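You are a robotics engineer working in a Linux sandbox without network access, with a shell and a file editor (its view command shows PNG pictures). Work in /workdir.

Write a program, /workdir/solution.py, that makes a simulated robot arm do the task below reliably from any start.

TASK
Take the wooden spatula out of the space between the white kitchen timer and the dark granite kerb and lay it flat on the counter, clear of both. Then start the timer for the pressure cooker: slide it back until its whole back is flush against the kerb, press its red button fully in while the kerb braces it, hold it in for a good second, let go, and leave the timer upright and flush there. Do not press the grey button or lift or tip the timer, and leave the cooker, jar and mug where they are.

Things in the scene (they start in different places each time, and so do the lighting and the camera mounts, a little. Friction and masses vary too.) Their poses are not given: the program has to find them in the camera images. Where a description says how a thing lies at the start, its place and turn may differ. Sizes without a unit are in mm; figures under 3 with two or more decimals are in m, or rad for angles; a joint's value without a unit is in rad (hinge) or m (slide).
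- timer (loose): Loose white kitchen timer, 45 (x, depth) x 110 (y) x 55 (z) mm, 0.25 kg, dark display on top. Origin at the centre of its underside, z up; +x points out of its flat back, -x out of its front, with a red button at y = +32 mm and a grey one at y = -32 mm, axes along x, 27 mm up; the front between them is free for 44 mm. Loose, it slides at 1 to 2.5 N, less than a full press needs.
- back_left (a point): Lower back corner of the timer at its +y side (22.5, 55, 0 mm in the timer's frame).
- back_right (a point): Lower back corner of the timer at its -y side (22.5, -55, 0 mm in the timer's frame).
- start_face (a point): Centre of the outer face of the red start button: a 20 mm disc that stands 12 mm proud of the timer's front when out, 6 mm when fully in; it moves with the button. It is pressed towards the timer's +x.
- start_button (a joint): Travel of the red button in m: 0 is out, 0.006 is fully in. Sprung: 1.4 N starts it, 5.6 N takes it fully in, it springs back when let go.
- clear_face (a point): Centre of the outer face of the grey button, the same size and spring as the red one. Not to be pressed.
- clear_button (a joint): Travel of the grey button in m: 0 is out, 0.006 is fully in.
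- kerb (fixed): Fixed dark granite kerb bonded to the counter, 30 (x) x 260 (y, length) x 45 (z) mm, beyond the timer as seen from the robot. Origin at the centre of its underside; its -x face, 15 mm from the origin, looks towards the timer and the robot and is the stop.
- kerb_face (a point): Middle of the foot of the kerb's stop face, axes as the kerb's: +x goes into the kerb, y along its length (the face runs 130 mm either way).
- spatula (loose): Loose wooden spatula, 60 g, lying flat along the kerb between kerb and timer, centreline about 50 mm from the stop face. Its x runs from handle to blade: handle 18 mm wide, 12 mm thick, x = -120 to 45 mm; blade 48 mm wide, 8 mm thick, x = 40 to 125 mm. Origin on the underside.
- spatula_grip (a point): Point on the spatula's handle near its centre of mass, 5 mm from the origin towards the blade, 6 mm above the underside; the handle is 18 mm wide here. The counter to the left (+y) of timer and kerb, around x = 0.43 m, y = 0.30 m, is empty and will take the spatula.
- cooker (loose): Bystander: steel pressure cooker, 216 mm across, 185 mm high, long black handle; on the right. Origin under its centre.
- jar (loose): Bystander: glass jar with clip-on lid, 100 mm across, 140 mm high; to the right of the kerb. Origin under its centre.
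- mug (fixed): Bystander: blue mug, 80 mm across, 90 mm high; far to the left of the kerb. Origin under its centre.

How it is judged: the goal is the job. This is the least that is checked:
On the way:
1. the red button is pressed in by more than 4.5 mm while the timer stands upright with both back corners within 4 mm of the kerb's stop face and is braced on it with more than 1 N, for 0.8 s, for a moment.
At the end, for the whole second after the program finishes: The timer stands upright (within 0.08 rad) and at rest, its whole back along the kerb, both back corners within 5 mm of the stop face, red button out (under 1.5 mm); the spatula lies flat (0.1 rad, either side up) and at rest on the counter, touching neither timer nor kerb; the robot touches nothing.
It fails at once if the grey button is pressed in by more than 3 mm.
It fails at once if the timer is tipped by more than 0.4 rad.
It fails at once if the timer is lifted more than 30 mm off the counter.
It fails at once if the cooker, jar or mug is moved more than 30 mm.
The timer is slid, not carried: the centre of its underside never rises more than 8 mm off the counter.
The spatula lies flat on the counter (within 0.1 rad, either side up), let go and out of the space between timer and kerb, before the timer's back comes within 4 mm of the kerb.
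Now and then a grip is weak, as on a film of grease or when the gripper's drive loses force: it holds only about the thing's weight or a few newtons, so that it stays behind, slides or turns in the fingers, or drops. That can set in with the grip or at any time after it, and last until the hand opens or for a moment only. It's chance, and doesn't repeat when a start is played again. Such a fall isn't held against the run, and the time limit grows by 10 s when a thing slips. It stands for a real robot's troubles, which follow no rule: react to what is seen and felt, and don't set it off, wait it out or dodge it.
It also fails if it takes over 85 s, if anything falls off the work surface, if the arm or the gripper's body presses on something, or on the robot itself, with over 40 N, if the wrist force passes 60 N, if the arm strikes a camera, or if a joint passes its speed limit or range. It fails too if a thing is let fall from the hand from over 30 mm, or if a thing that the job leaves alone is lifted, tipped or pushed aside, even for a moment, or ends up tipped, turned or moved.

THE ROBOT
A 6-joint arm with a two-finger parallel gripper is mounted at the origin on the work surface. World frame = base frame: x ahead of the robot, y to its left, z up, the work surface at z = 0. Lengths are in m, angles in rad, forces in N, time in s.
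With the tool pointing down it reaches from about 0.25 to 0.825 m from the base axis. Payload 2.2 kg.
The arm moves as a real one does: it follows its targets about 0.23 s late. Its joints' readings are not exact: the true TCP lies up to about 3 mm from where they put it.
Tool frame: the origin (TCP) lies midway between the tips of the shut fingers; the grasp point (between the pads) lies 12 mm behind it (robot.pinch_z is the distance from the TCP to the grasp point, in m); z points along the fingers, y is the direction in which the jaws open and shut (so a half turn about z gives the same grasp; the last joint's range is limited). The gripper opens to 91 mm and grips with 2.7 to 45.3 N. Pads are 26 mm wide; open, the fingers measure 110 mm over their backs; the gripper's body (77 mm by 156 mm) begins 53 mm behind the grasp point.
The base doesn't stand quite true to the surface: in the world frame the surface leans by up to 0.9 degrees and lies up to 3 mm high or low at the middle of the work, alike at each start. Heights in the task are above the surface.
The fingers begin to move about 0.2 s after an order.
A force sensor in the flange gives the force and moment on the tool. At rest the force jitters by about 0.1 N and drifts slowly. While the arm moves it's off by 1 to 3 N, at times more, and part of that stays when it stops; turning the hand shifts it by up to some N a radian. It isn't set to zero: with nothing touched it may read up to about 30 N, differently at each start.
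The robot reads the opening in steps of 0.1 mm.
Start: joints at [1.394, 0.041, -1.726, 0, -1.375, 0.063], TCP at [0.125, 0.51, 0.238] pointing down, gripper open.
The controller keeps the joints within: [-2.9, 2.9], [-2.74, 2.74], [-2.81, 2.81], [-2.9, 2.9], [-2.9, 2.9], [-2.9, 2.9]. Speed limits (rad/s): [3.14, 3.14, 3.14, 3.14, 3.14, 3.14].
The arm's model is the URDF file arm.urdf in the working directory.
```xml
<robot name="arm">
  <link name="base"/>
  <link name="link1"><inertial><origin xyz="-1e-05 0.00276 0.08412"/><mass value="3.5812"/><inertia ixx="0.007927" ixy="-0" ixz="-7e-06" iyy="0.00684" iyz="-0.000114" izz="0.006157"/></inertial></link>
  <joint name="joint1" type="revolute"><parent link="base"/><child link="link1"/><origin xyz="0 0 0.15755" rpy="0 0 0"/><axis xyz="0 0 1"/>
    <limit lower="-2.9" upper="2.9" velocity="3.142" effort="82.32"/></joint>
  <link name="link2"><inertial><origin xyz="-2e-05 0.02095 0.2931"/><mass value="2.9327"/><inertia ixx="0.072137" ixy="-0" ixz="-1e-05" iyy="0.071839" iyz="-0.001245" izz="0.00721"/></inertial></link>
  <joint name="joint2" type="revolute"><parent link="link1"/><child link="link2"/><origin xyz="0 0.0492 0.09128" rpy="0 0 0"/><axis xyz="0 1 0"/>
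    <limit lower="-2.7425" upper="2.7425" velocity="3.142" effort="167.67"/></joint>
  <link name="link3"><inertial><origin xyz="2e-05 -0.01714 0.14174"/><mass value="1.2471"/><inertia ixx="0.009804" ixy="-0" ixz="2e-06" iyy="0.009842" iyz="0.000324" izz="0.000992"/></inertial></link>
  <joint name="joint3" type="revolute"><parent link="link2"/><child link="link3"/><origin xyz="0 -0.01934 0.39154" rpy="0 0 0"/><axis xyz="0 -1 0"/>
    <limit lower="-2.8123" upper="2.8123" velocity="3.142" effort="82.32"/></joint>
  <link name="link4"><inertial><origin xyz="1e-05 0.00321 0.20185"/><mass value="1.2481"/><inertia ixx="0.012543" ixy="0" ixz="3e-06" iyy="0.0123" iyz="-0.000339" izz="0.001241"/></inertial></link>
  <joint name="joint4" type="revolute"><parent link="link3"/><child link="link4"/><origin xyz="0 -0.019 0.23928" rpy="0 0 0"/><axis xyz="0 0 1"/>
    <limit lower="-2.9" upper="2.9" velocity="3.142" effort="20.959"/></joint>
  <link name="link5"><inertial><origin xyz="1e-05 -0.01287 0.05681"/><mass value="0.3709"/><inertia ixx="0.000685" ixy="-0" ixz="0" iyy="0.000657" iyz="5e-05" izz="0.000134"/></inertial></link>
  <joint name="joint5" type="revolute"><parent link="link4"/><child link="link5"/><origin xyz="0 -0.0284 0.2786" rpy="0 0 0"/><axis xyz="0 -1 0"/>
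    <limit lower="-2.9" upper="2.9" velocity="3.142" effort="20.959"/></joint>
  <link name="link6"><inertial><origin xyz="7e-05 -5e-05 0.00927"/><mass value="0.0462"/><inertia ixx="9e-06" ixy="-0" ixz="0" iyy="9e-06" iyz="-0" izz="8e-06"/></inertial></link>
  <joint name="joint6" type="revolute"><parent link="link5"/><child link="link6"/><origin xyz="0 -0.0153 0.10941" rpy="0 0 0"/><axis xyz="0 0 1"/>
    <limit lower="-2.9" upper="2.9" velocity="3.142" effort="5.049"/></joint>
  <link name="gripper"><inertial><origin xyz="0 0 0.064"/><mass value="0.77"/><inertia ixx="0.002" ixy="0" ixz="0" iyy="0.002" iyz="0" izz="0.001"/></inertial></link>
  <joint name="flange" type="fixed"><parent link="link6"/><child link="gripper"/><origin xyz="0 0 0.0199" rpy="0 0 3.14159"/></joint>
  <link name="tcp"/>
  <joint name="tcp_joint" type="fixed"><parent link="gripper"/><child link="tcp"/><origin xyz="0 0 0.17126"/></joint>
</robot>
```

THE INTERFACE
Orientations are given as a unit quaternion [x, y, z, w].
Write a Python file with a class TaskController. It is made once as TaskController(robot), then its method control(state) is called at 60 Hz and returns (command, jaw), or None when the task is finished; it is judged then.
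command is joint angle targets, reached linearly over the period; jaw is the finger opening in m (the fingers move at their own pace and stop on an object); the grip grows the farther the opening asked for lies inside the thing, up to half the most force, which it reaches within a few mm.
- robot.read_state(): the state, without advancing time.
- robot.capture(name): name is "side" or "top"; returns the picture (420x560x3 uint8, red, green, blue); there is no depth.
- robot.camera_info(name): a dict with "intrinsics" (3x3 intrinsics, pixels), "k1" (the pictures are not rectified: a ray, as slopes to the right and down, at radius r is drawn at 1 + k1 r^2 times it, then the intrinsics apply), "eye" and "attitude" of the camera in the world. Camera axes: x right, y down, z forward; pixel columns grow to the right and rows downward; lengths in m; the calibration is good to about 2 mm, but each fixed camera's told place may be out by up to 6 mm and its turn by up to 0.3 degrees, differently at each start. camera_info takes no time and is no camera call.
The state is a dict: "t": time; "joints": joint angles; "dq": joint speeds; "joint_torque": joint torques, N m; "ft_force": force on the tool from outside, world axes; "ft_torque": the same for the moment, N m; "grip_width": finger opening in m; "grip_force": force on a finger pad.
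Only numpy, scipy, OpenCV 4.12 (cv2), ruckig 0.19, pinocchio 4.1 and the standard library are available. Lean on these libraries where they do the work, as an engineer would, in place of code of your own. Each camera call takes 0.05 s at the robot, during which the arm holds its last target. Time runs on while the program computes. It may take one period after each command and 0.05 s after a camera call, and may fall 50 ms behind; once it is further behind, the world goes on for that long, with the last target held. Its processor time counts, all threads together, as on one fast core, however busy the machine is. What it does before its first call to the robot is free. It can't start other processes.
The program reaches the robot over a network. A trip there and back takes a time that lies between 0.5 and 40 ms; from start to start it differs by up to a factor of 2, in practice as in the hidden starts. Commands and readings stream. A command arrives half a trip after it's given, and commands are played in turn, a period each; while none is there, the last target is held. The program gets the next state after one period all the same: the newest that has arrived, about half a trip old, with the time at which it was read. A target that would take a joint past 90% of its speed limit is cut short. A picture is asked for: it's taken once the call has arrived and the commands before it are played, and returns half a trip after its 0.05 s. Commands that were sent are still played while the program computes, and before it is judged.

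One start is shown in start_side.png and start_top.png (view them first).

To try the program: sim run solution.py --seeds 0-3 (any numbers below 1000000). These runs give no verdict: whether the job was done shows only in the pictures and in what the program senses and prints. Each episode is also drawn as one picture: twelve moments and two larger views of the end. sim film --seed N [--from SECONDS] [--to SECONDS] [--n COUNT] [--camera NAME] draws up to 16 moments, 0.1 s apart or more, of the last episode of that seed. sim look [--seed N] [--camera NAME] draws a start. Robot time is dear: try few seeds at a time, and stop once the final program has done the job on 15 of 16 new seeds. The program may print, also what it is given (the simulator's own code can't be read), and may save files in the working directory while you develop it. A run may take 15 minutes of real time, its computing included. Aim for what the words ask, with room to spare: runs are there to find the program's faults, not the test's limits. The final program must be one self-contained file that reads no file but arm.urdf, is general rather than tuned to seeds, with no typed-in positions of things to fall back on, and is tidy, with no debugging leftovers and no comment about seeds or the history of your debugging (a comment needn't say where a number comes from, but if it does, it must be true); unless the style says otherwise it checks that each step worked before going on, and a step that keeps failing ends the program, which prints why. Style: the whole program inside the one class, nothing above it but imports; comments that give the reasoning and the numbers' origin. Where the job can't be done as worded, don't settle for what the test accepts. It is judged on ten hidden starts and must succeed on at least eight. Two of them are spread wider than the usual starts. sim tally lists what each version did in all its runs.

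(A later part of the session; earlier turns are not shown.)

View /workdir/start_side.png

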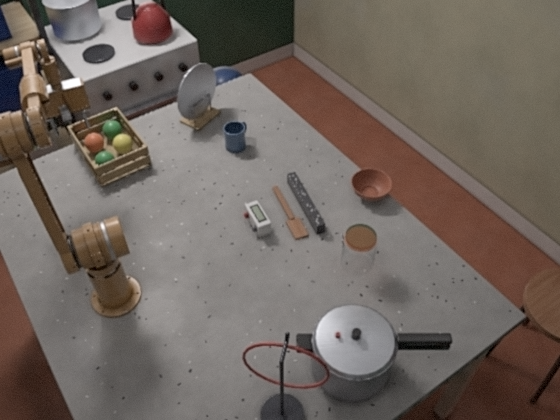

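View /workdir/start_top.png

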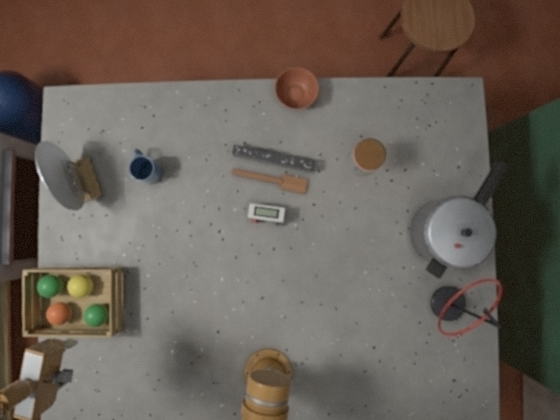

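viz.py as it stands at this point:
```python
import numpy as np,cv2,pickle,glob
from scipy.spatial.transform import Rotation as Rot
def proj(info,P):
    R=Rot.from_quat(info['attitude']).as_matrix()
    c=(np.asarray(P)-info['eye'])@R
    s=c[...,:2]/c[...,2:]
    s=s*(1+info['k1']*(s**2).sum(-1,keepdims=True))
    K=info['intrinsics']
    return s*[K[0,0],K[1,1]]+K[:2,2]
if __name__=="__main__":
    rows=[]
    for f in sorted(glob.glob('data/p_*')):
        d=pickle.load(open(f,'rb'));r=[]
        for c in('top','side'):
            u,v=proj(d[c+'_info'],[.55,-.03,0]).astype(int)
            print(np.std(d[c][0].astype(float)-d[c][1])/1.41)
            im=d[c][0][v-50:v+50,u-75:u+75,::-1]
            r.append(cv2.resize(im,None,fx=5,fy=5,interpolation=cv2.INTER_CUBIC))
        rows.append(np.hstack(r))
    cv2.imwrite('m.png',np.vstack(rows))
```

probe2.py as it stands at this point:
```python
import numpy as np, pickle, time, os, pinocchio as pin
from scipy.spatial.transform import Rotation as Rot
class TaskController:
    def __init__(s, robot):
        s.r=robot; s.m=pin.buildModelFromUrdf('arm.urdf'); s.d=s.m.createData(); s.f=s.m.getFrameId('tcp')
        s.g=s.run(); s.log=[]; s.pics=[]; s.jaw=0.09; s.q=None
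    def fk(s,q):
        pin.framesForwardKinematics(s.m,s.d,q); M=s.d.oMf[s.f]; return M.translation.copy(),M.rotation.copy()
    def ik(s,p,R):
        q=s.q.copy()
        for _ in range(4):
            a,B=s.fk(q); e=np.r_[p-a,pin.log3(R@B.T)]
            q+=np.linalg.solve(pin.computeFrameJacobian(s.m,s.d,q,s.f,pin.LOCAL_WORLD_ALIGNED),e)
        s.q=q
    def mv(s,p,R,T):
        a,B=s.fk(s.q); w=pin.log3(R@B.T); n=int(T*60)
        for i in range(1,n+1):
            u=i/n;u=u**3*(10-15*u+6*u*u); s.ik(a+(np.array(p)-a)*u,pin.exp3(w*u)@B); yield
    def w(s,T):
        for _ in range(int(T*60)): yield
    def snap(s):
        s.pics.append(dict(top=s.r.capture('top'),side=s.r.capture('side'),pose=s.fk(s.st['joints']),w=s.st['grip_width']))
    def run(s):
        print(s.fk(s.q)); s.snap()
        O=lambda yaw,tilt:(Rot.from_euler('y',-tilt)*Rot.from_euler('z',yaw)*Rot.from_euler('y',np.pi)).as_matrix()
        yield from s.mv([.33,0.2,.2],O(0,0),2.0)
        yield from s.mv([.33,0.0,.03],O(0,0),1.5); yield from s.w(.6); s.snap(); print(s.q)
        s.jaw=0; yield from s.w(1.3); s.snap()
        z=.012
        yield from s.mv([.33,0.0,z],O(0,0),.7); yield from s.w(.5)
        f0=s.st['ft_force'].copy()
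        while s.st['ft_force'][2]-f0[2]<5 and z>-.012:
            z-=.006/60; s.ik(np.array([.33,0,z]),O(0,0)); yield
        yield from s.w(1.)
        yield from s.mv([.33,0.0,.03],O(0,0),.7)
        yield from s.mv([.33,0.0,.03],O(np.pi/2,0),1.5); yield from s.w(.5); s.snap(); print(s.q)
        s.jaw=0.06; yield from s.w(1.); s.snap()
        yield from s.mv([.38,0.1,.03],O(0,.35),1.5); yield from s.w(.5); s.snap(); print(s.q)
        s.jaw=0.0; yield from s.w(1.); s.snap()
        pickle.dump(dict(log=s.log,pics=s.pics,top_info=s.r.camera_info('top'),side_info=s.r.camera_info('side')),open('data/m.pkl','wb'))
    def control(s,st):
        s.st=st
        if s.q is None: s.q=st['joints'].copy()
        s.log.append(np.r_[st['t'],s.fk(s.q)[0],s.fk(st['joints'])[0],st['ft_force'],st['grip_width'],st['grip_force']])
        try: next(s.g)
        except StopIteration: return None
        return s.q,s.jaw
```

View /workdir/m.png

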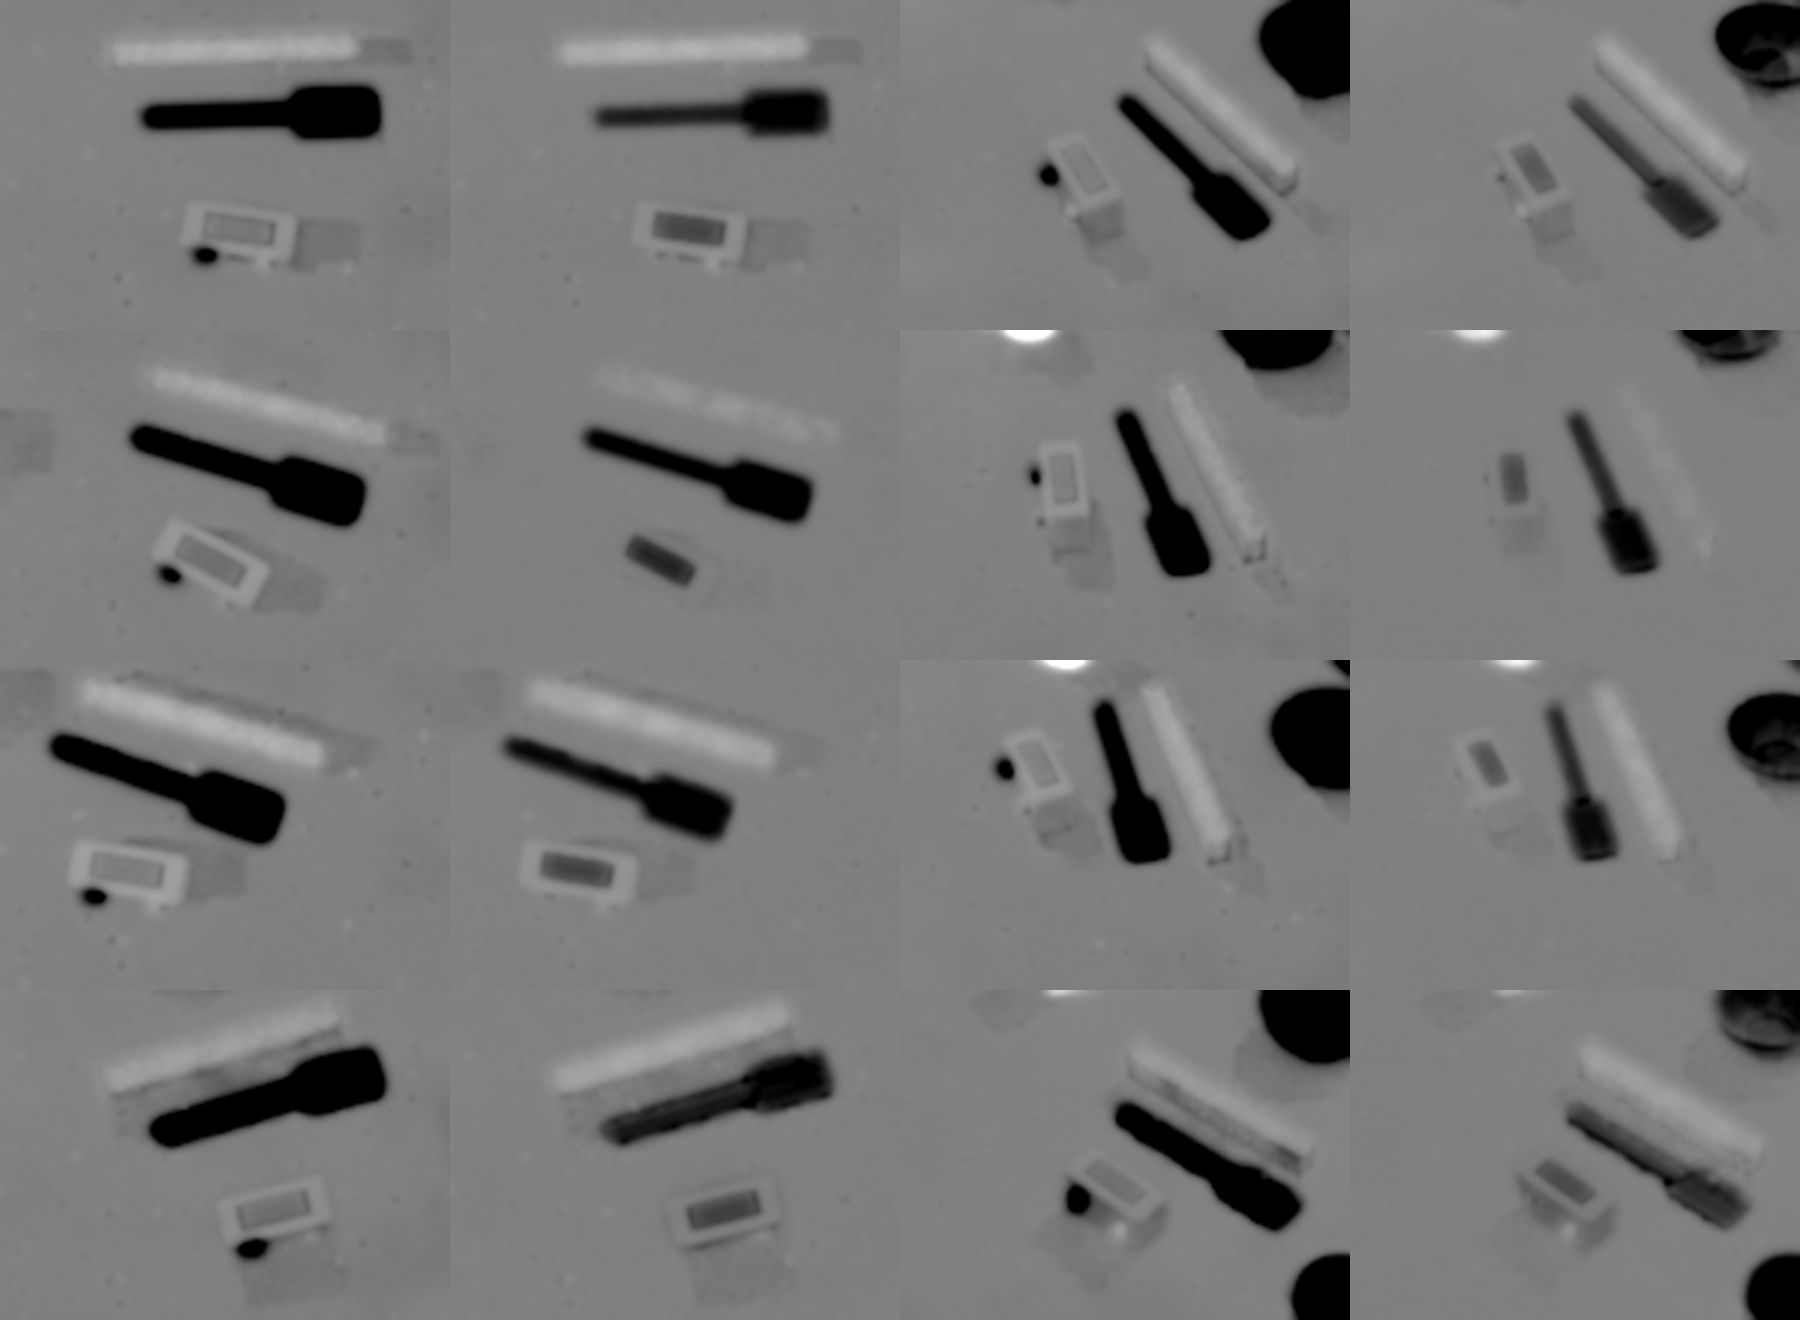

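```bash
cd /workdir; cat > see.py <<'E'
import cv2
import numpy as np
from scipy import ndimage, optimize, special
from scipy.spatial.transform import Rotation
class See:
    TIMER = dict(name="timer", height=0.055, margin=0.003, blur=0.0022, shades=(
        (-0.0225, 0.0225, -0.055, 0.055, 1.0), (-0.016, 0.016, -0.036, 0.036, -1.7), (-0.011, 0.011, -0.031, 0.031, 1.2)))
    KERB = dict(name="kerb", height=0.045, margin=0.014, blur=0.005, shades=((-0.015, 0.015, -0.13, 0.13, 1.0),))
    SPATULA = dict(name="spatula", height=0.009, margin=0.014, blur=0.004, shades=(
        (-0.12, 0.04, -0.009, 0.009, 1.0), (0.04, 0.125, -0.024, 0.024, 1.0)))
    @staticmethod
    def place(pose, points):
        c, s = np.cos(pose[2]), np.sin(pose[2])
        return np.asarray(points) @ [[c, s], [-s, c]] + pose[:2]
    def project(self, camera, xy, height):
        info = self.cameras[camera]
        points = np.concatenate([xy, np.full(xy.shape[:-1] + (1,), height)], axis=-1)
        ray = (points - info["eye"]) @ Rotation.from_quat(info["attitude"]).as_matrix()
        slope = ray[..., :2] / ray[..., 2:]
        slope *= 1 + info["k1"] * np.sum(slope**2, axis=-1, keepdims=True)
        return slope * np.diag(info["intrinsics"])[:2] + info["intrinsics"][:2, 2]
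    def sample(self, image, camera, xy, height):
        pixel = self.project(camera, xy, height)
        return ndimage.map_coordinates(image, [pixel[..., 1], pixel[..., 0]], order=1, mode="nearest")
    @staticmethod
    def grid(xs, ys):
        return np.stack(np.meshgrid(xs, ys, indexing="ij"), axis=-1)
    def template(self, thing, step):
        r = np.array(thing["shades"])
        m = thing["margin"]
        xy = self.grid(np.arange(r[:, 0].min() - m, r[:, 1].max() + m, step), np.arange(r[:, 2].min() - m, r[:, 3].max() + m, step))
        def band(v, lo, hi):
            return special.ndtr((v - lo) / thing["blur"]) - special.ndtr((v - hi) / thing["blur"])
        return xy, sum(v * band(xy[..., 0], x0, x1) * band(xy[..., 1], y0, y1) for x0, x1, y0, y1, v in r).astype(np.float32)
    def feature(self, thing, picture):
        if thing is self.TIMER:
            return picture.mean(axis=2)
        blue = np.log((picture[..., 2] + 1) / (picture[..., 0] + 1))
        blue -= np.median(blue[140:280, 180:380])
        return np.clip(blue, -0.02, 0.15) if thing is self.KERB else np.clip(-blue, 0.03, 0.7)
    def search(self, thing, image, yaws):
        step = 0.003
        xy, shade = self.template(thing, step)
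        centre = np.array([0.52, 0.08])
        axis = np.arange(-0.51, 0.51, step)
        world = self.grid(axis, axis)
        plan = self.sample(image, "top", world + centre, thing["height"]).astype(np.float32)
        best = (-1, None)
        for yaw in yaws:
            mid = -axis[0] / step
            turned = cv2.warpAffine(plan, cv2.getRotationMatrix2D((mid, mid), -np.degrees(yaw), 1), plan.shape)
            score = cv2.matchTemplate(turned, shade, cv2.TM_CCOEFF_NORMED)
            origin = self.place(np.r_[centre, yaw], world[:score.shape[0], :score.shape[1]] - xy[0, 0])
            score[np.any(np.abs(origin - centre) > (0.22, 0.36), axis=-1)] = -1
            at = np.unravel_index(score.argmax(), score.shape)
            if score[at] > best[0]:
                best = score[at], np.r_[origin[at], yaw]
        return best[1]
    def refine(self, thing, image, camera, guess):
        xy, shade = self.template(thing, 0.002)
        def unit(v):
            v = v.ravel() - v.mean()
            return v / (np.linalg.norm(v) + 1e-9)
        shade = unit(shade.astype(float))
        def misfit(pose):
            return unit(self.sample(image, camera, self.place(pose, xy), thing["height"]).astype(float)) - shade
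        shifts = self.grid(*[np.arange(-0.018, 0.019, 0.003)] * 2).reshape(-1, 2)
        guess = min((guess + np.r_[s, 0] for s in shifts), key=lambda p: np.sum(misfit(p)**2))
        fit = optimize.least_squares(misfit, guess, x_scale=(0.001, 0.001, 0.02), max_nfev=25, ftol=1e-5)
        return fit.x, 1 - fit.cost
if __name__=="__main__":
    import glob,pickle,time
    np.set_printoptions(suppress=True,precision=4)
    s=See();rows=[]
    for f in sorted(glob.glob('data/p_*')):
        d=pickle.load(open(f,'rb')); s.cameras={c:d[c+'_info'] for c in('top','side')}
        pic={c:np.mean(d[c],0) for c in s.cameras};r=[]
        for th,yaws in((s.TIMER,np.arange(-.9,.91,.1)),(s.KERB,np.arange(-.6,.61,.06)),(s.SPATULA,np.arange(-np.pi,np.pi,.08))):
            t=time.process_time();g=s.search(th,s.feature(th,pic['top']),yaws);t1=time.process_time()
            o=[s.refine(th,s.feature(th,pic[c]),c,g) for c in pic]
            print(th['name'],g,o[0][0],round(o[0][1],2),'side-top',o[1][0]-o[0][0],round(o[1][1],2),'%.2f %.2f'%(t1-t,time.process_time()-t1))
            if th is s.TIMER:
                for c,p in zip(pic,o):
                    xy=s.grid(np.arange(-.04,.0401,.00025),np.arange(-.07,.0701,.00025))
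                    r.append(s.sample(pic[c].mean(2),c,s.place(p[0],xy),.055))
        rows.append(np.hstack(r))
    cv2.imwrite('m.png',np.vstack(rows))
    a=np.mean([r[:,561:] for r in rows]+[r[:,:561] for r in rows],0)
    print(a[::4,240:320].mean(1).round()); print(a[140:180,::4].mean(0).round())
E
python see.py
```

View /workdir/m.png

```text
timer [ 0.5028  0.0134 -0.1   ] [ 0.5017  0.0138 -0.119 ] 0.81 side-top [ 0.0006 -0.0029 -0.0041] 0.82 0.25 0.10
kerb [0.6905 0.0271 0.06  ] [0.6896 0.0272 0.0568] 0.94 side-top [-0.0026 -0.0024  0.006 ] 0.92 0.19 0.24
spatula [ 0.6265 -0.0029 -1.5416] [ 0.626  -0.0018 -1.521 ] 0.99 side-top [-0.0023 -0.0062 -0.0029] 0.97 0.78 0.32
timer [ 0.5017  0.0433 -0.5   ] [ 0.5     0.0434 -0.4694] 0.77 side-top [ 0.0023  0.0085 -0.0052] 0.79 0.24 0.13
kerb [ 0.6643 -0.0078 -0.24  ] [ 0.6636 -0.0089 -0.2385] 0.94 side-top [0.0009 0.0067 0.0066] 0.9 0.23 0.30
spatula [ 0.6021  0.0126 -1.8616] [ 0.6005  0.0119 -1.8521] 0.98 side-top [0.0001 0.0036 0.0009] 0.97 0.78 0.31
timer [ 0.5218  0.1266 -0.2   ] [ 0.5224  0.1258 -0.184 ] 0.8 side-top [-0.0102 -0.0021  0.0023] 0.77 0.26 0.11
kerb [ 0.6714  0.0551 -0.3   ] [ 0.6724  0.0544 -0.2939] 0.95 side-top [-0.0138 -0.006   0.0052] 0.95 0.23 0.34
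spatula [ 0.619   0.0973 -1.9416] [ 0.6185  0.0962 -1.9192] 0.98 side-top [-0.0135 -0.0071  0.0029] 0.97 0.82 0.35
timer [ 0.5109 -0.0188  0.2   ] [ 0.5115 -0.0199  0.2294] 0.79 side-top [ 0.0025 -0.0145 -0.0084] 0.81 0.24 0.15
kerb [0.6841 0.0334 0.3   ] [0.6847 0.0333 0.2766] 0.88 side-top [ 0.0004 -0.0149  0.0182] 0.85 0.23 0.38
spatula [ 0.6272 -0.0077 -1.3016] [ 0.6261 -0.0096 -1.2997] 0.91 side-top [-0.0013 -0.0186  0.0043] 0.88 0.79 0.37
[106. 104. 102. 100.  98.  95.  93.  92.  91.  92.  94.  98. 104. 113.
 123. 136. 149. 162. 173. 182. 187. 189. 187. 181. 171. 159. 145. 132.
 123. 118. 118. 122. 128. 134. 139. 143. 145. 146. 146. 147. 147. 147.
 147. 147. 146. 145. 143. 140. 134. 128. 122. 120. 121. 126. 135. 147.
 159. 168. 173. 173. 170. 163. 155. 146. 137. 130. 125. 122. 121. 121.
 122. 123. 124. 126. 128. 130. 132. 133. 135. 136. 138.]
[105. 104. 103. 103. 102. 101. 101. 101. 102. 105. 109. 115. 123. 132.
 142. 153. 163. 172. 180. 185. 189. 192. 194. 194. 194. 193. 190. 186.
 179. 170. 158. 145. 130. 115. 104.  97.  95.  98. 104. 112. 120. 127.
 134. 138. 141. 143. 144. 145. 146. 146. 145. 145. 145. 145. 145. 145.
 145. 145. 145. 145. 145. 145. 146. 146. 146. 146. 146. 146. 146. 146.
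 146. 146. 146. 146. 146. 146. 146. 147. 147. 147. 147. 147. 147. 147.
 147. 147. 147. 147. 147. 147. 148. 148. 148. 148. 148. 148. 148. 147.
 145. 141. 136. 131. 124. 119. 117. 119. 124. 133. 145. 158. 169. 178.
 185. 190. 194. 196. 198. 198. 197. 196. 194. 191. 187. 180. 173. 166.
 158. 151. 145. 140. 137. 136. 136. 136. 137. 138. 139. 140. 141. 142.
 142.]
[ WARN:0@8.541] global loadsave.cpp:1063 imwrite_ Unsupported depth image for selected encoder is fallbacked to CV_8U.
```

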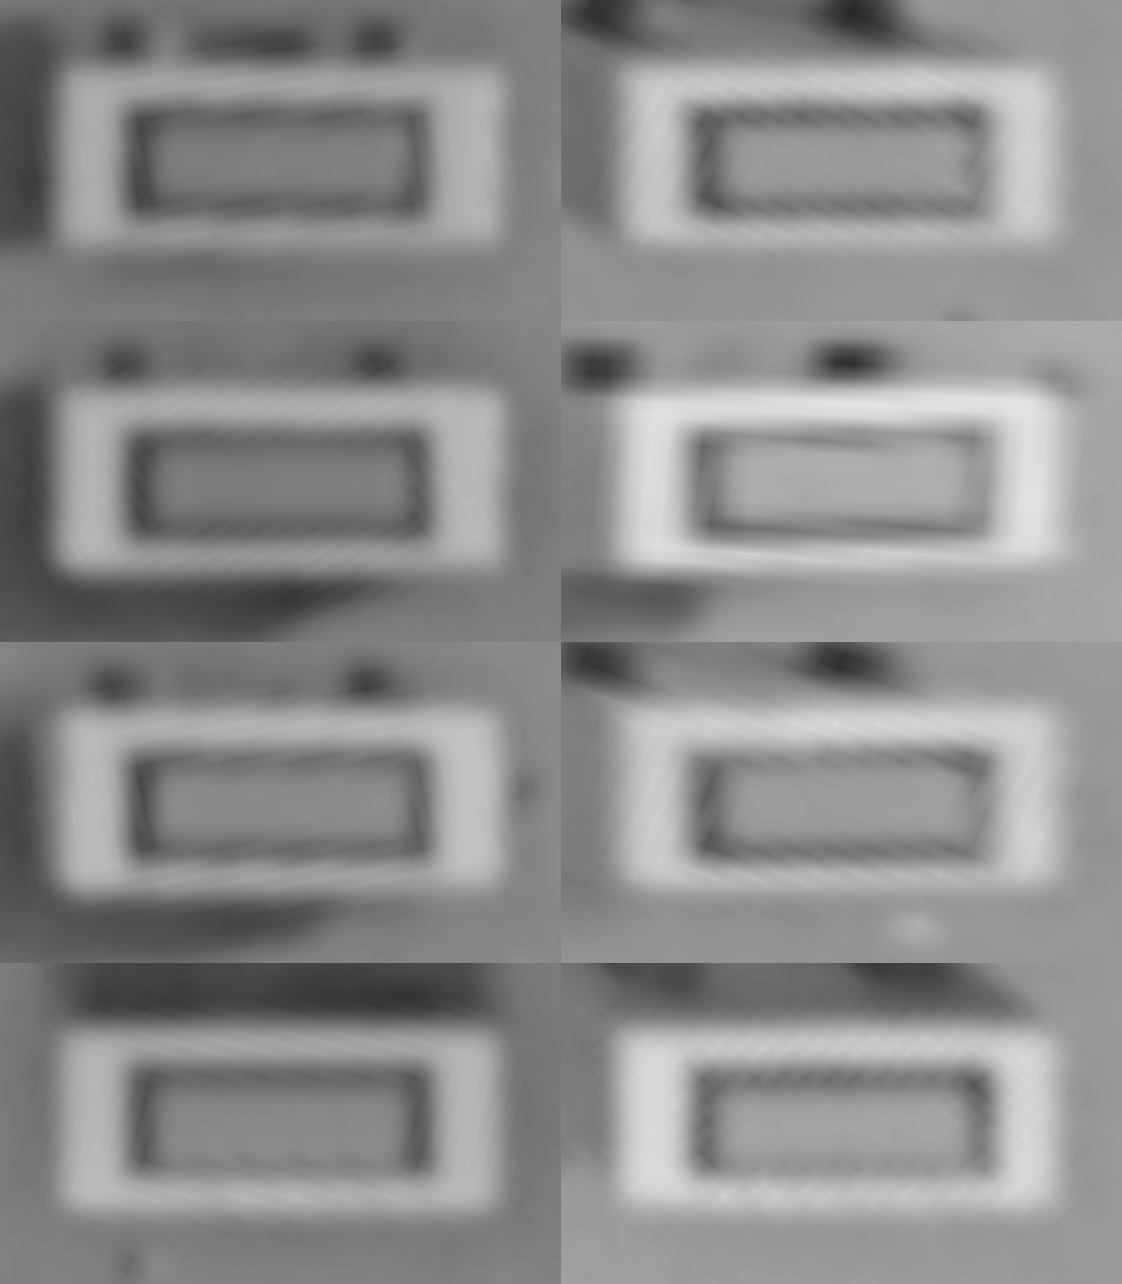

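```bash
cd /workdir; python - <<'E'
s=open('probe2.py').read()
a=s.index("        O=lambda"); b=s.index("        pickle.dump")
s=s[:a]+'''        O=lambda yaw,tilt:(Rot.from_euler('z',yaw)*Rot.from_euler('y',-tilt)*Rot.from_euler('x',np.pi)).as_matrix()
        s.jaw=.05
        yield from s.mv([.45,0.1,.13],O(0,.6),2.5); yield from s.w(.7); s.snap(); print(s.q)
        s.jaw=0; yield from s.w(.8); s.snap()
        yield from s.mv([.45,0.1,.13],O(0,.3),1.); yield from s.w(.7); s.snap()
        yield from s.mv([.45,0.1,.13],O(-np.pi/2,.6),2.5); yield from s.w(.7); s.snap(); print(s.q)
        s.jaw=0.05; yield from s.w(.8); s.snap()
        yield from s.mv([.45,0.1,.13],O(-np.pi/4,.6),1.5); yield from s.w(.7); s.snap(); print(s.q)
'''+s[b:]
open('probe3.py','w').write(s.replace('m.pkl','m3.pkl'))
E
sim run probe3.py --seeds 1; python -c "
from viz import *
d=pickle.load(open('data/m3.pkl','rb'));rows=[]
for c in('top','side'):
  r=[]
  for p in d['pics'][1:]:
    uv=proj(d[c+'_info'],p['pose'][0]);u,v=proj(d[c+'_info'],p['pose'][0]-.07*p['pose'][1][:,2]).astype(int)
    im=cv2.resize(p[c][v-45:v+45,u-50:u+50,::-1],None,fx=6,fy=6,interpolation=cv2.INTER_CUBIC)
    cv2.circle(im,tuple(((uv-[u-50,v-45]+.5)*6).astype(int)),3,(0,255,0),-1);r.append(im)
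  rows+=[np.hstack(r[:3]),np.hstack(r[3:])]
cv2.imwrite('m.png',np.vstack(rows))"
```

View /workdir/m.png

```text
seed 1: ran (14.03 s)
  peaks (forces smoothed over 0.04 s; joint_speed as a share of its limit): {'wrist_N': 0.73, 'joint_speed': 0.48}
  printed:
    (array([0.12457702, 0.50958326, 0.23763768]), array([[ 2.37528495e-01,  9.71380487e-01, -4.05268958e-04],
           [ 9.71379102e-01, -2.37528840e-01, -1.63994801e-03],
           [-1.68927656e-03, -4.13541402e-06, -9.99998573e-01]]))
    [ 0.43853334 -0.45410897 -2.50566929 -0.45076306 -0.58276314  0.75336161]
    [ 0.59257307  0.18737898 -1.93885238 -0.49504053 -1.40274106  2.34514443]
    [ 0.64411907 -0.13734766 -2.28518551 -0.71156344 -1.02757932  1.81941405]
seed 1 drawn, picture: /workdir/pics/film_6_1.png
1 run
```

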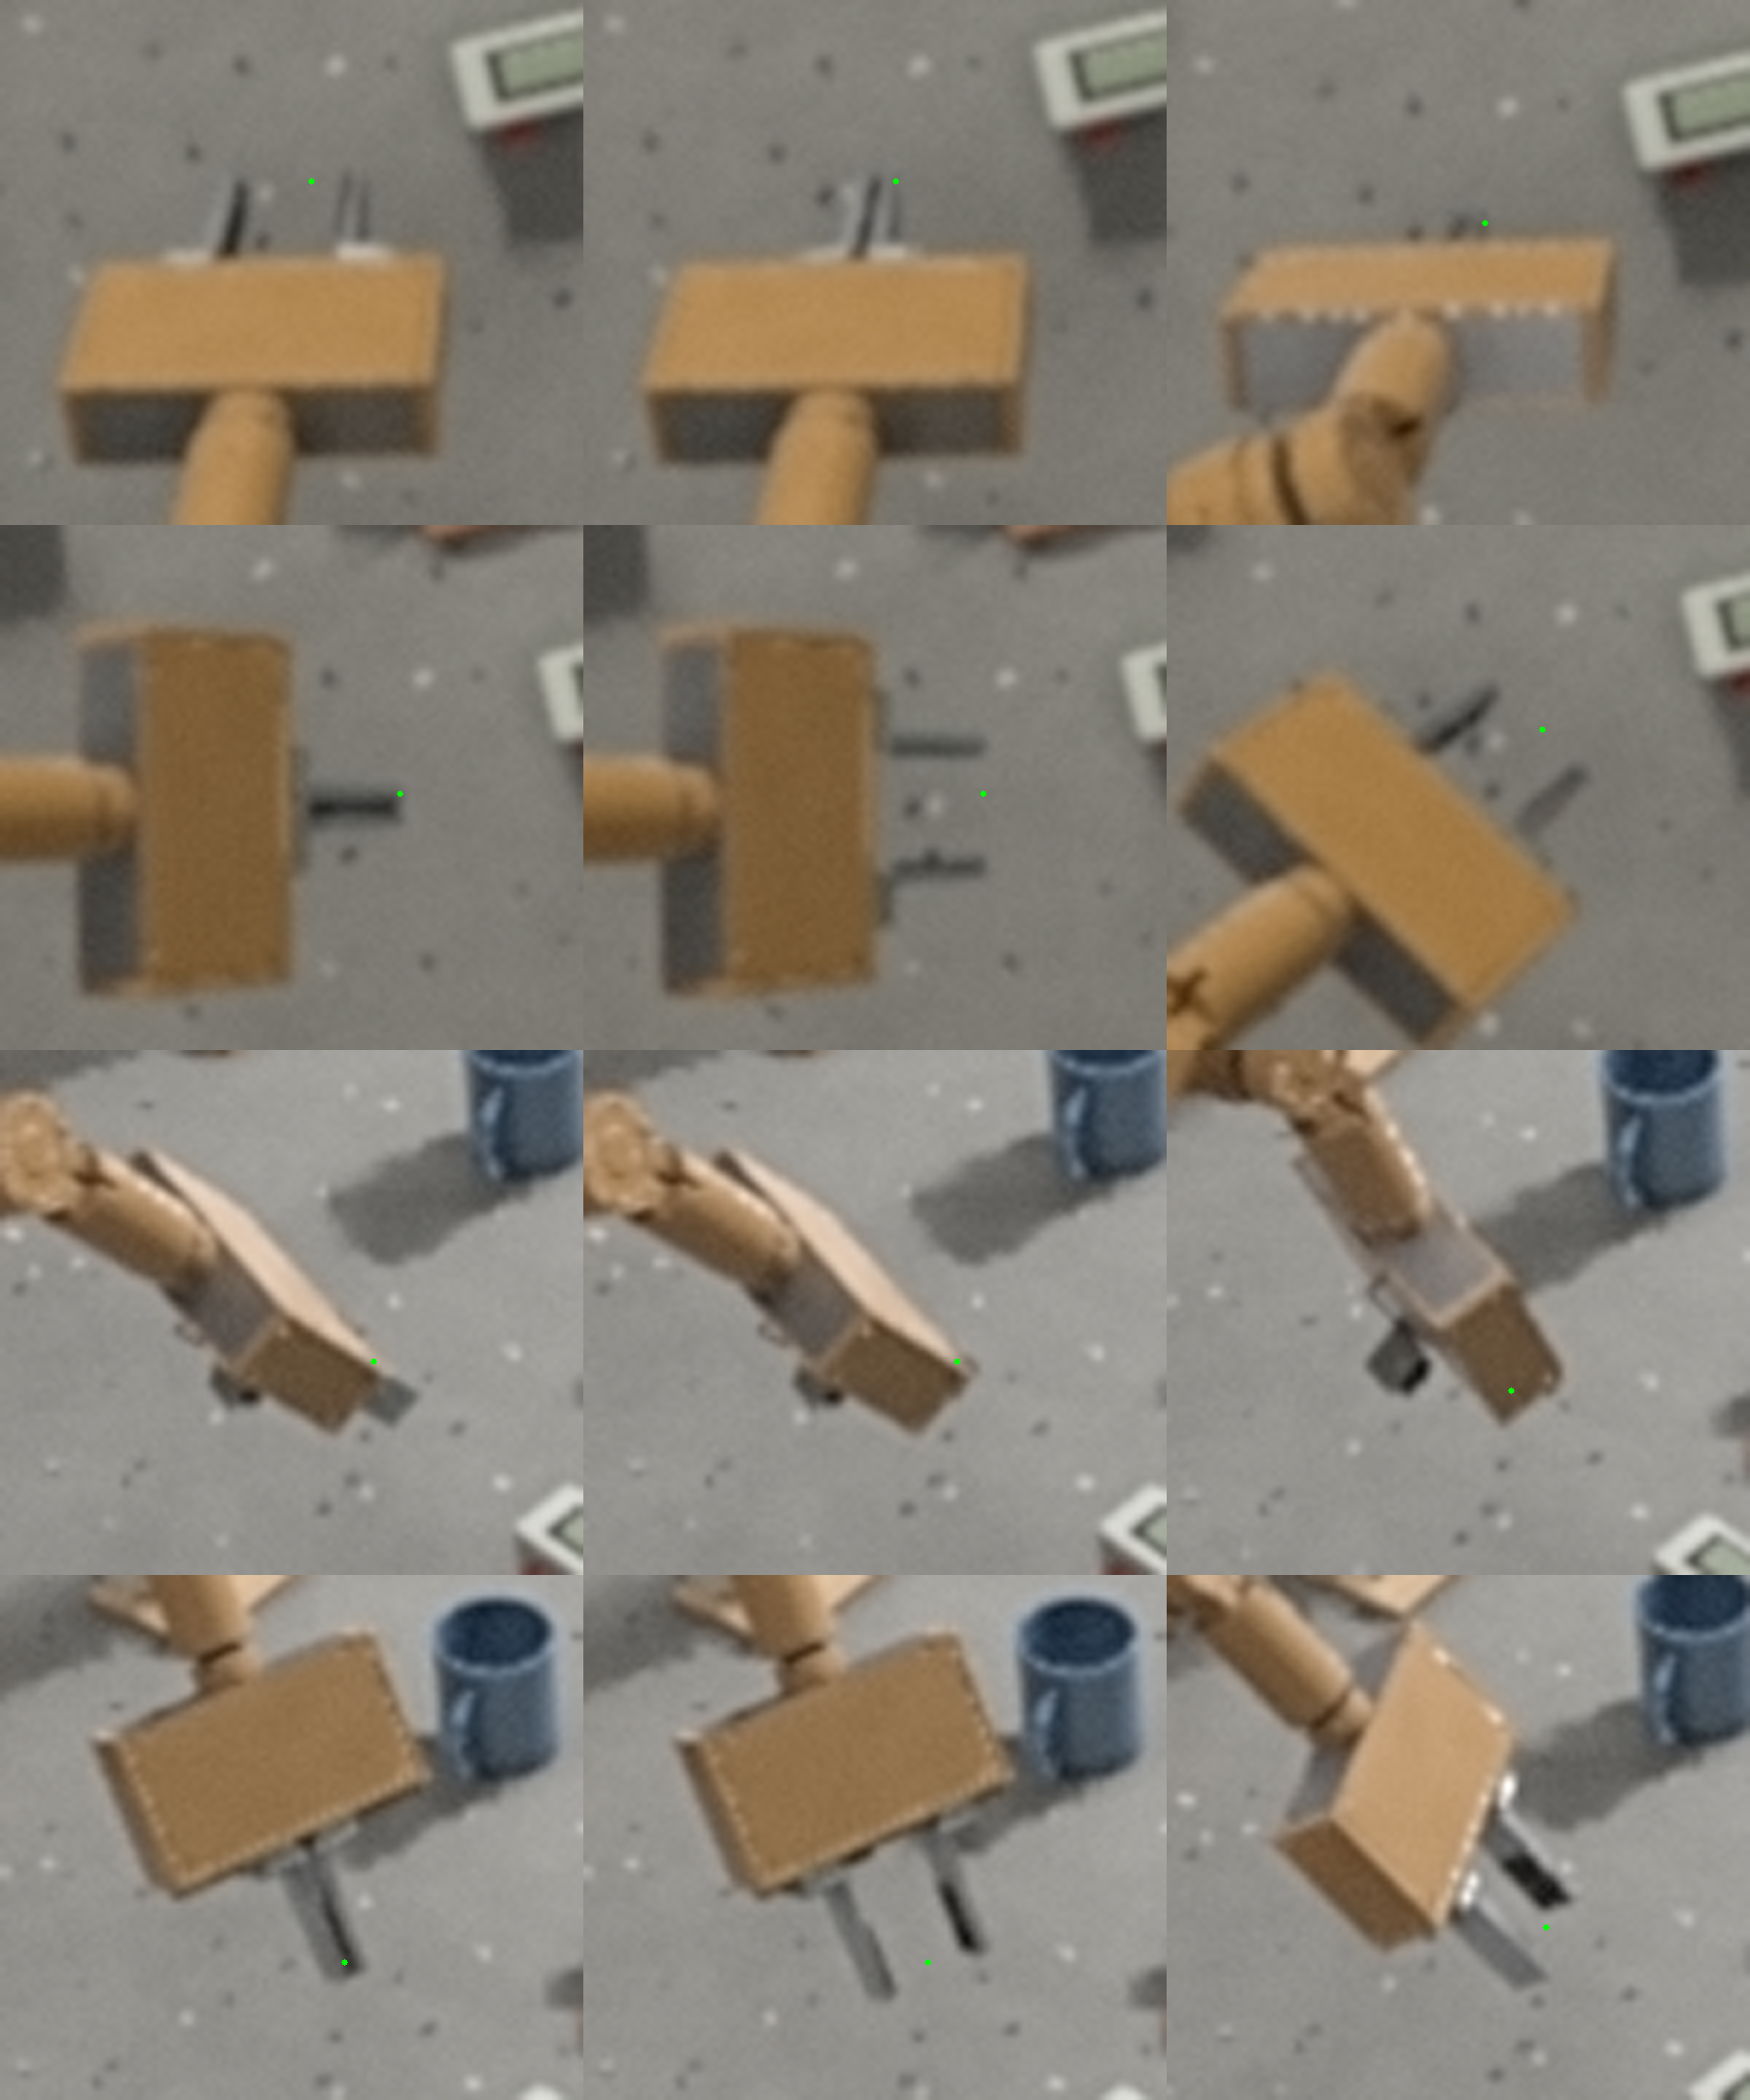

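```bash
cd /workdir; cat > h.py <<'E'
from viz import *
from scipy import ndimage
np.set_printoptions(suppress=True,precision=1,linewidth=170)
d=pickle.load(open('data/m3.pkl','rb'));out=[]
ys=np.arange(-.1,.1001,.0005);zs=np.arange(-.16,-.03,.0005)
for h in(.018,.022):
 r=[]
 for k in (2,3,4,6):
  p=d['pics'][k];Z,Y=np.meshgrid(zs,ys,indexing='ij')
  P=np.stack([Y*0+h,Y,Z],-1)@p['pose'][1].T+p['pose'][0]
  uv=proj(d['top_info'],P).astype(np.float32)
  im=cv2.remap(p['top'].astype(np.float32),uv[...,0],uv[...,1],cv2.INTER_LINEAR);r.append(im[...,::-1])
  f=im[...,0]-im[...,2];hi=f[120:140,150:250].mean();lo=f[120:140,:10].mean();f=(f-lo)/(hi-lo)>.5
  row=f[(zs>-.09)&(zs<-.08)].mean(0)>.5; col=f[:,(abs(ys)>.045)&(abs(ys)<.06)].mean(1)>.5
  print(h,k,'y',ys[row][[0,-1]]*1e3,'z',zs[col][[0,-1]]*1e3)
 out.append(np.hstack(r))
cv2.imwrite('m.png',np.vstack(out).astype(np.uint8))
E
python h.py
```

View /workdir/m.png

```text
0.018 2 y [41.5 61. ] z [-160.  -86.]
0.018 3 y [-71.5  65.5] z [-160.  -84.]
Traceback (most recent call last):
  File "/workdir/h.py", line 15, in <module>
    print(h,k,'y',ys[row][[0,-1]]*1e3,'z',zs[col][[0,-1]]*1e3)
                  ~~~~~~~^^^^^^^^
IndexError: index 0 is out of bounds for axis 0 with size 0
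```

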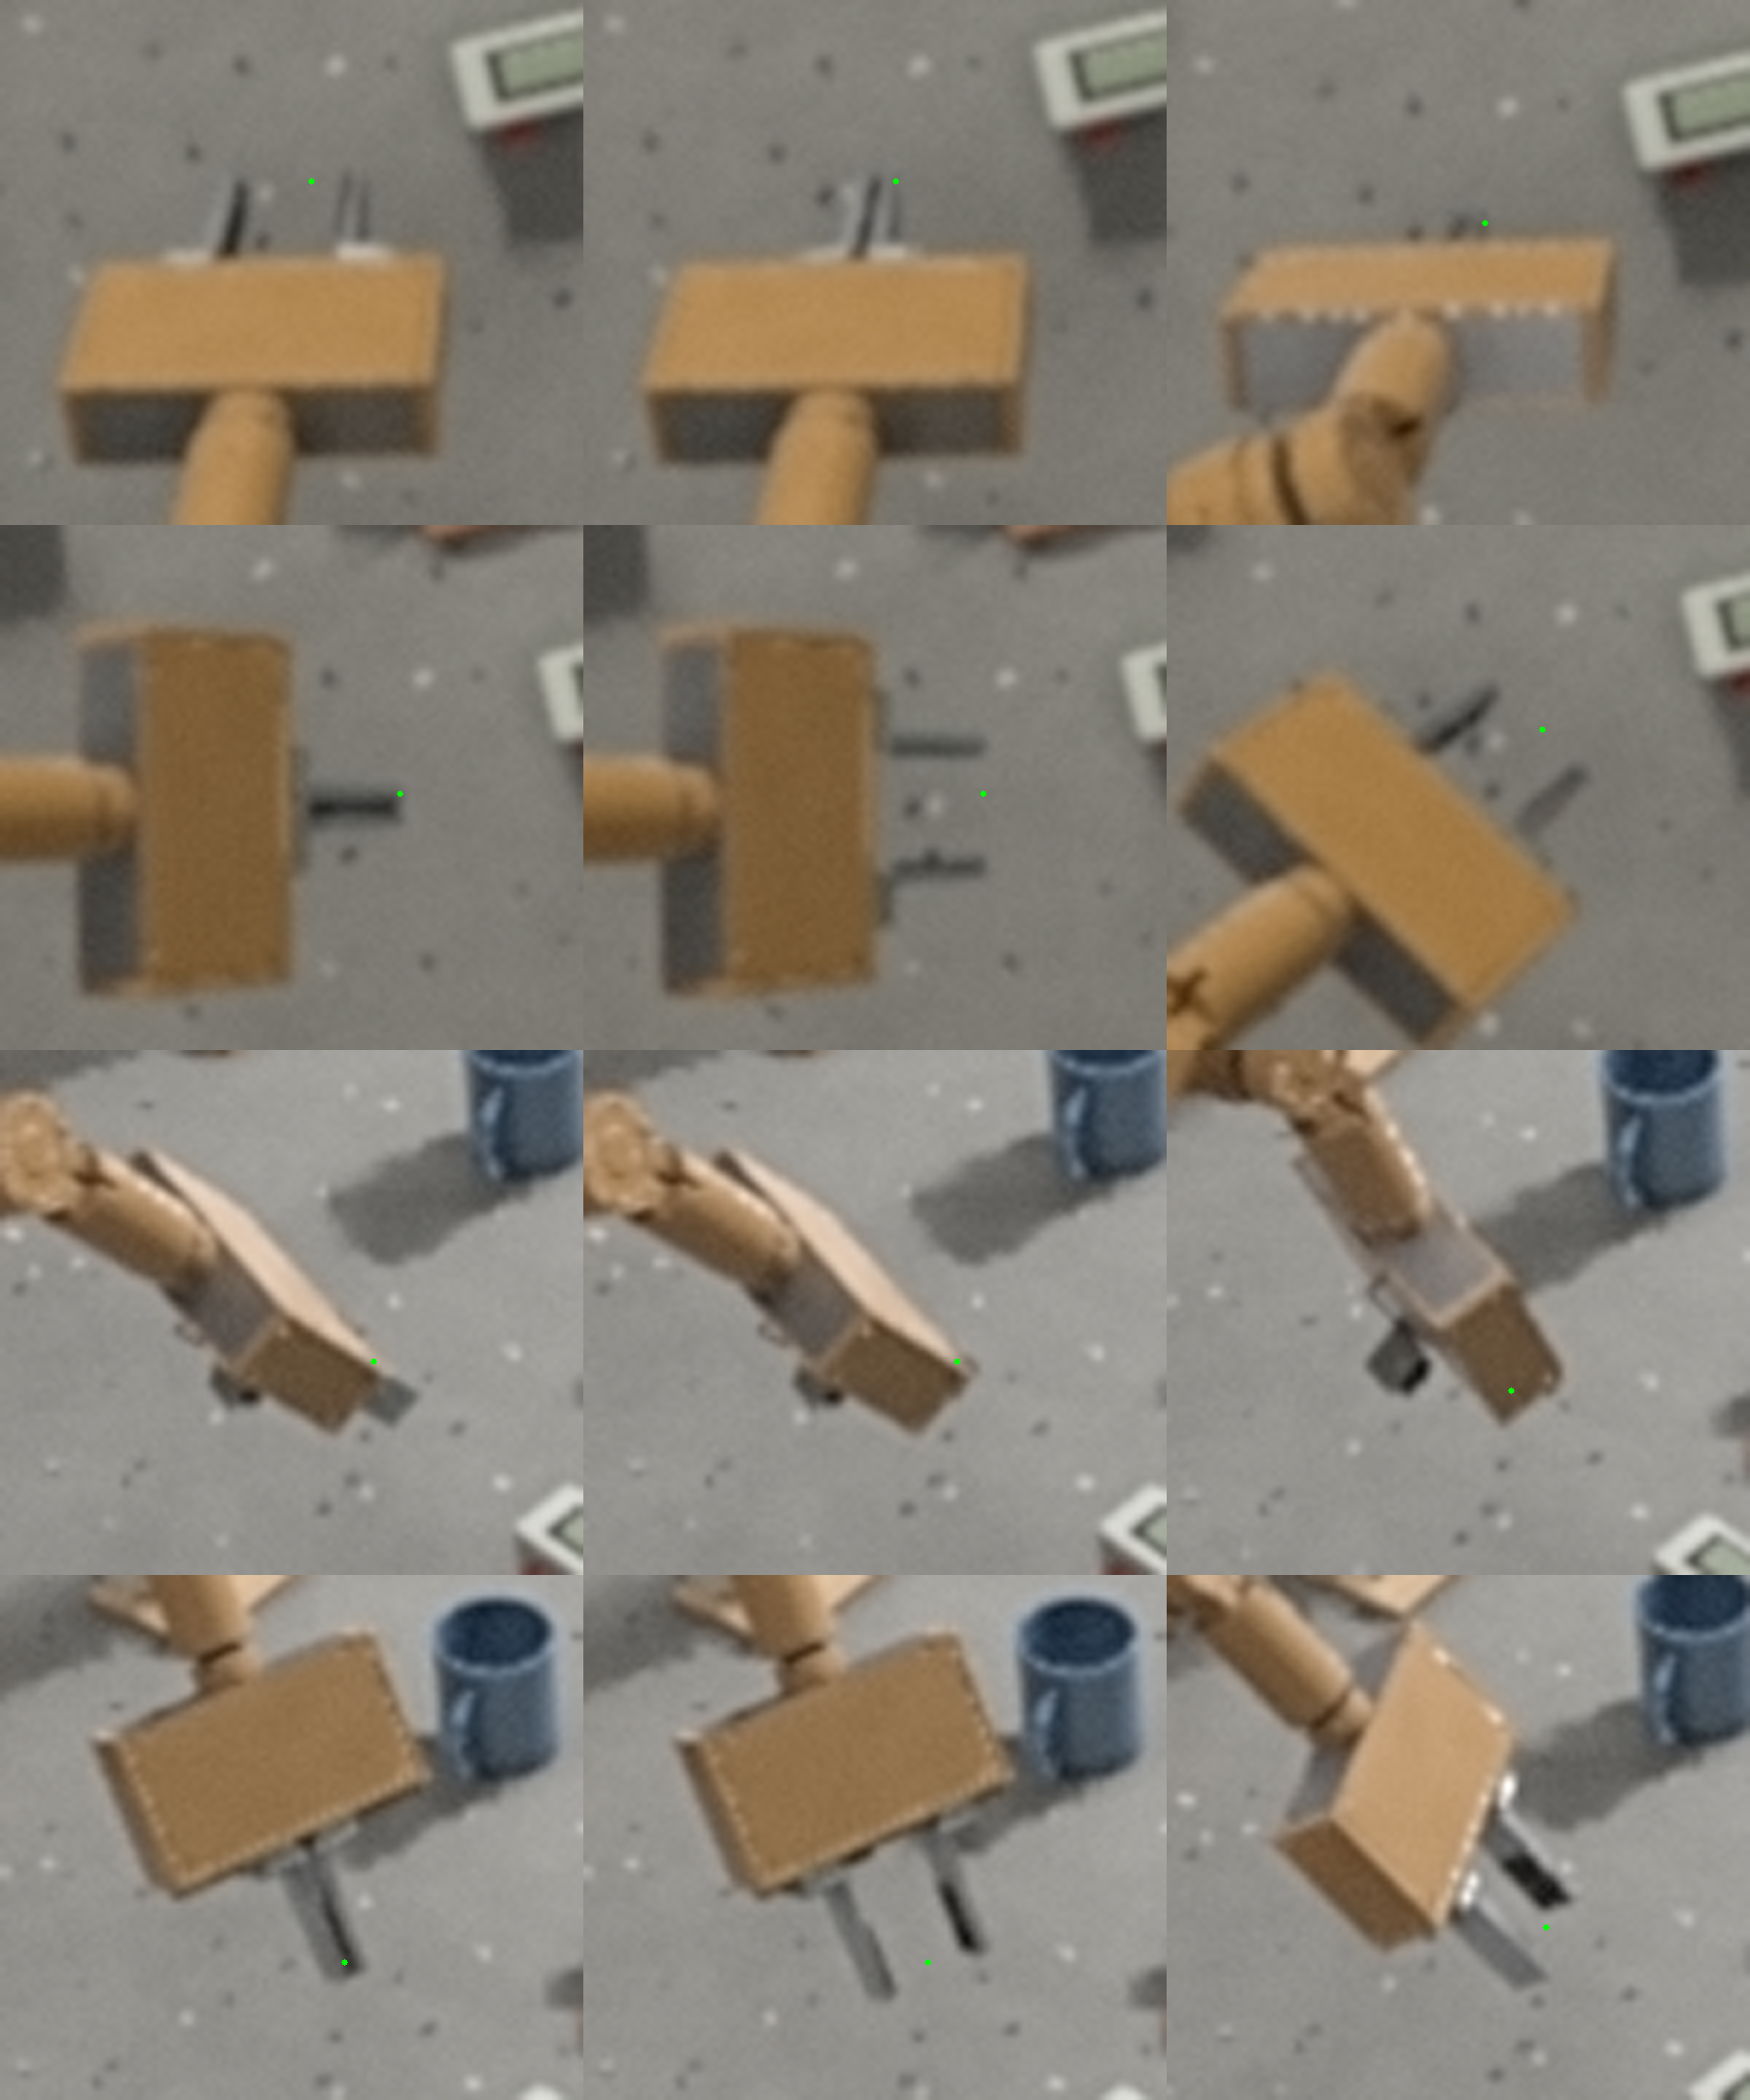

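```bash
cd /workdir; cat > h.py <<'E'
from viz import *
from scipy import ndimage,special,optimize
np.set_printoptions(suppress=True,precision=1,linewidth=170)
d=pickle.load(open('data/m3.pkl','rb'))
def unit(v):
    v=v.ravel()-v.mean();return v/np.linalg.norm(v)
def res(x,ks,show=False):
  dx,dy,h,z0,z1,w=x;o=[];r=[]
  for k in ks:
    p=d['pics'][k]
    Z,Y=np.meshgrid(np.linspace(z1-.012,z0+.02,60),np.linspace(-w-.012,w+.012,120),indexing='ij')
    P=np.stack([Y*0+h,Y,Z],-1)@p['pose'][1].T+p['pose'][0]+[dx,dy,0]
    uv=proj(d['top_info'],P);im=p['top'].astype(float)
    f=ndimage.map_coordinates(im[...,0]-im[...,2],[uv[...,1],uv[...,0]],order=1)
    t=special.ndtr((w-abs(Y))/.003)*special.ndtr((Z-z1)/.005)*special.ndtr((z0-Z)/.005)
    m=(Z>z1+.01)|((abs(Y)>.035)&(abs(Y)<.06)) if 0 else np.logical_or(np.arange(60)[:,None]>14,(abs(np.arange(120)-59.5)>22)&(abs(np.arange(120)-59.5)<40))
    o.append(unit(f[m])-unit(t[m]));r.append(np.hstack([f*2,t*200]))
  if show: cv2.imwrite('m.png',cv2.resize(np.vstack(r).clip(0,255).astype(np.uint8),None,fx=4,fy=4))
  return np.concatenate(o)
f=optimize.least_squares(res,[-.005,.005,.022,-.08,-.16,.075],x_scale=.001,args=((2,3,4,6),));print(f.x*1e3,f.cost);res(f.x,(2,3,4,6),True)
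for k in(1,2,3,4,5,6):
    g=optimize.least_squares(lambda x:res(np.r_[x,f.x[2:]],(k,)),f.x[:2],x_scale=.001);print(k,g.x*1e3,g.cost)
E
python h.py
```

View /workdir/m.png

```text
[  -5.5    6.4   21.6  -86.3 -171.9   77. ] 0.08147728735686122
1 [-5.6  6.6] 0.013702521768673866
2 [-5.6  6.6] 0.01341797575884631
3 [-5.5  6.4] 0.05088909895273385
4 [-5.4  6.3] 0.007479669842337058
5 [-5.4  6.3] 0.00723314054027251
6 [-5.3  6.4] 0.009544988890892529
```

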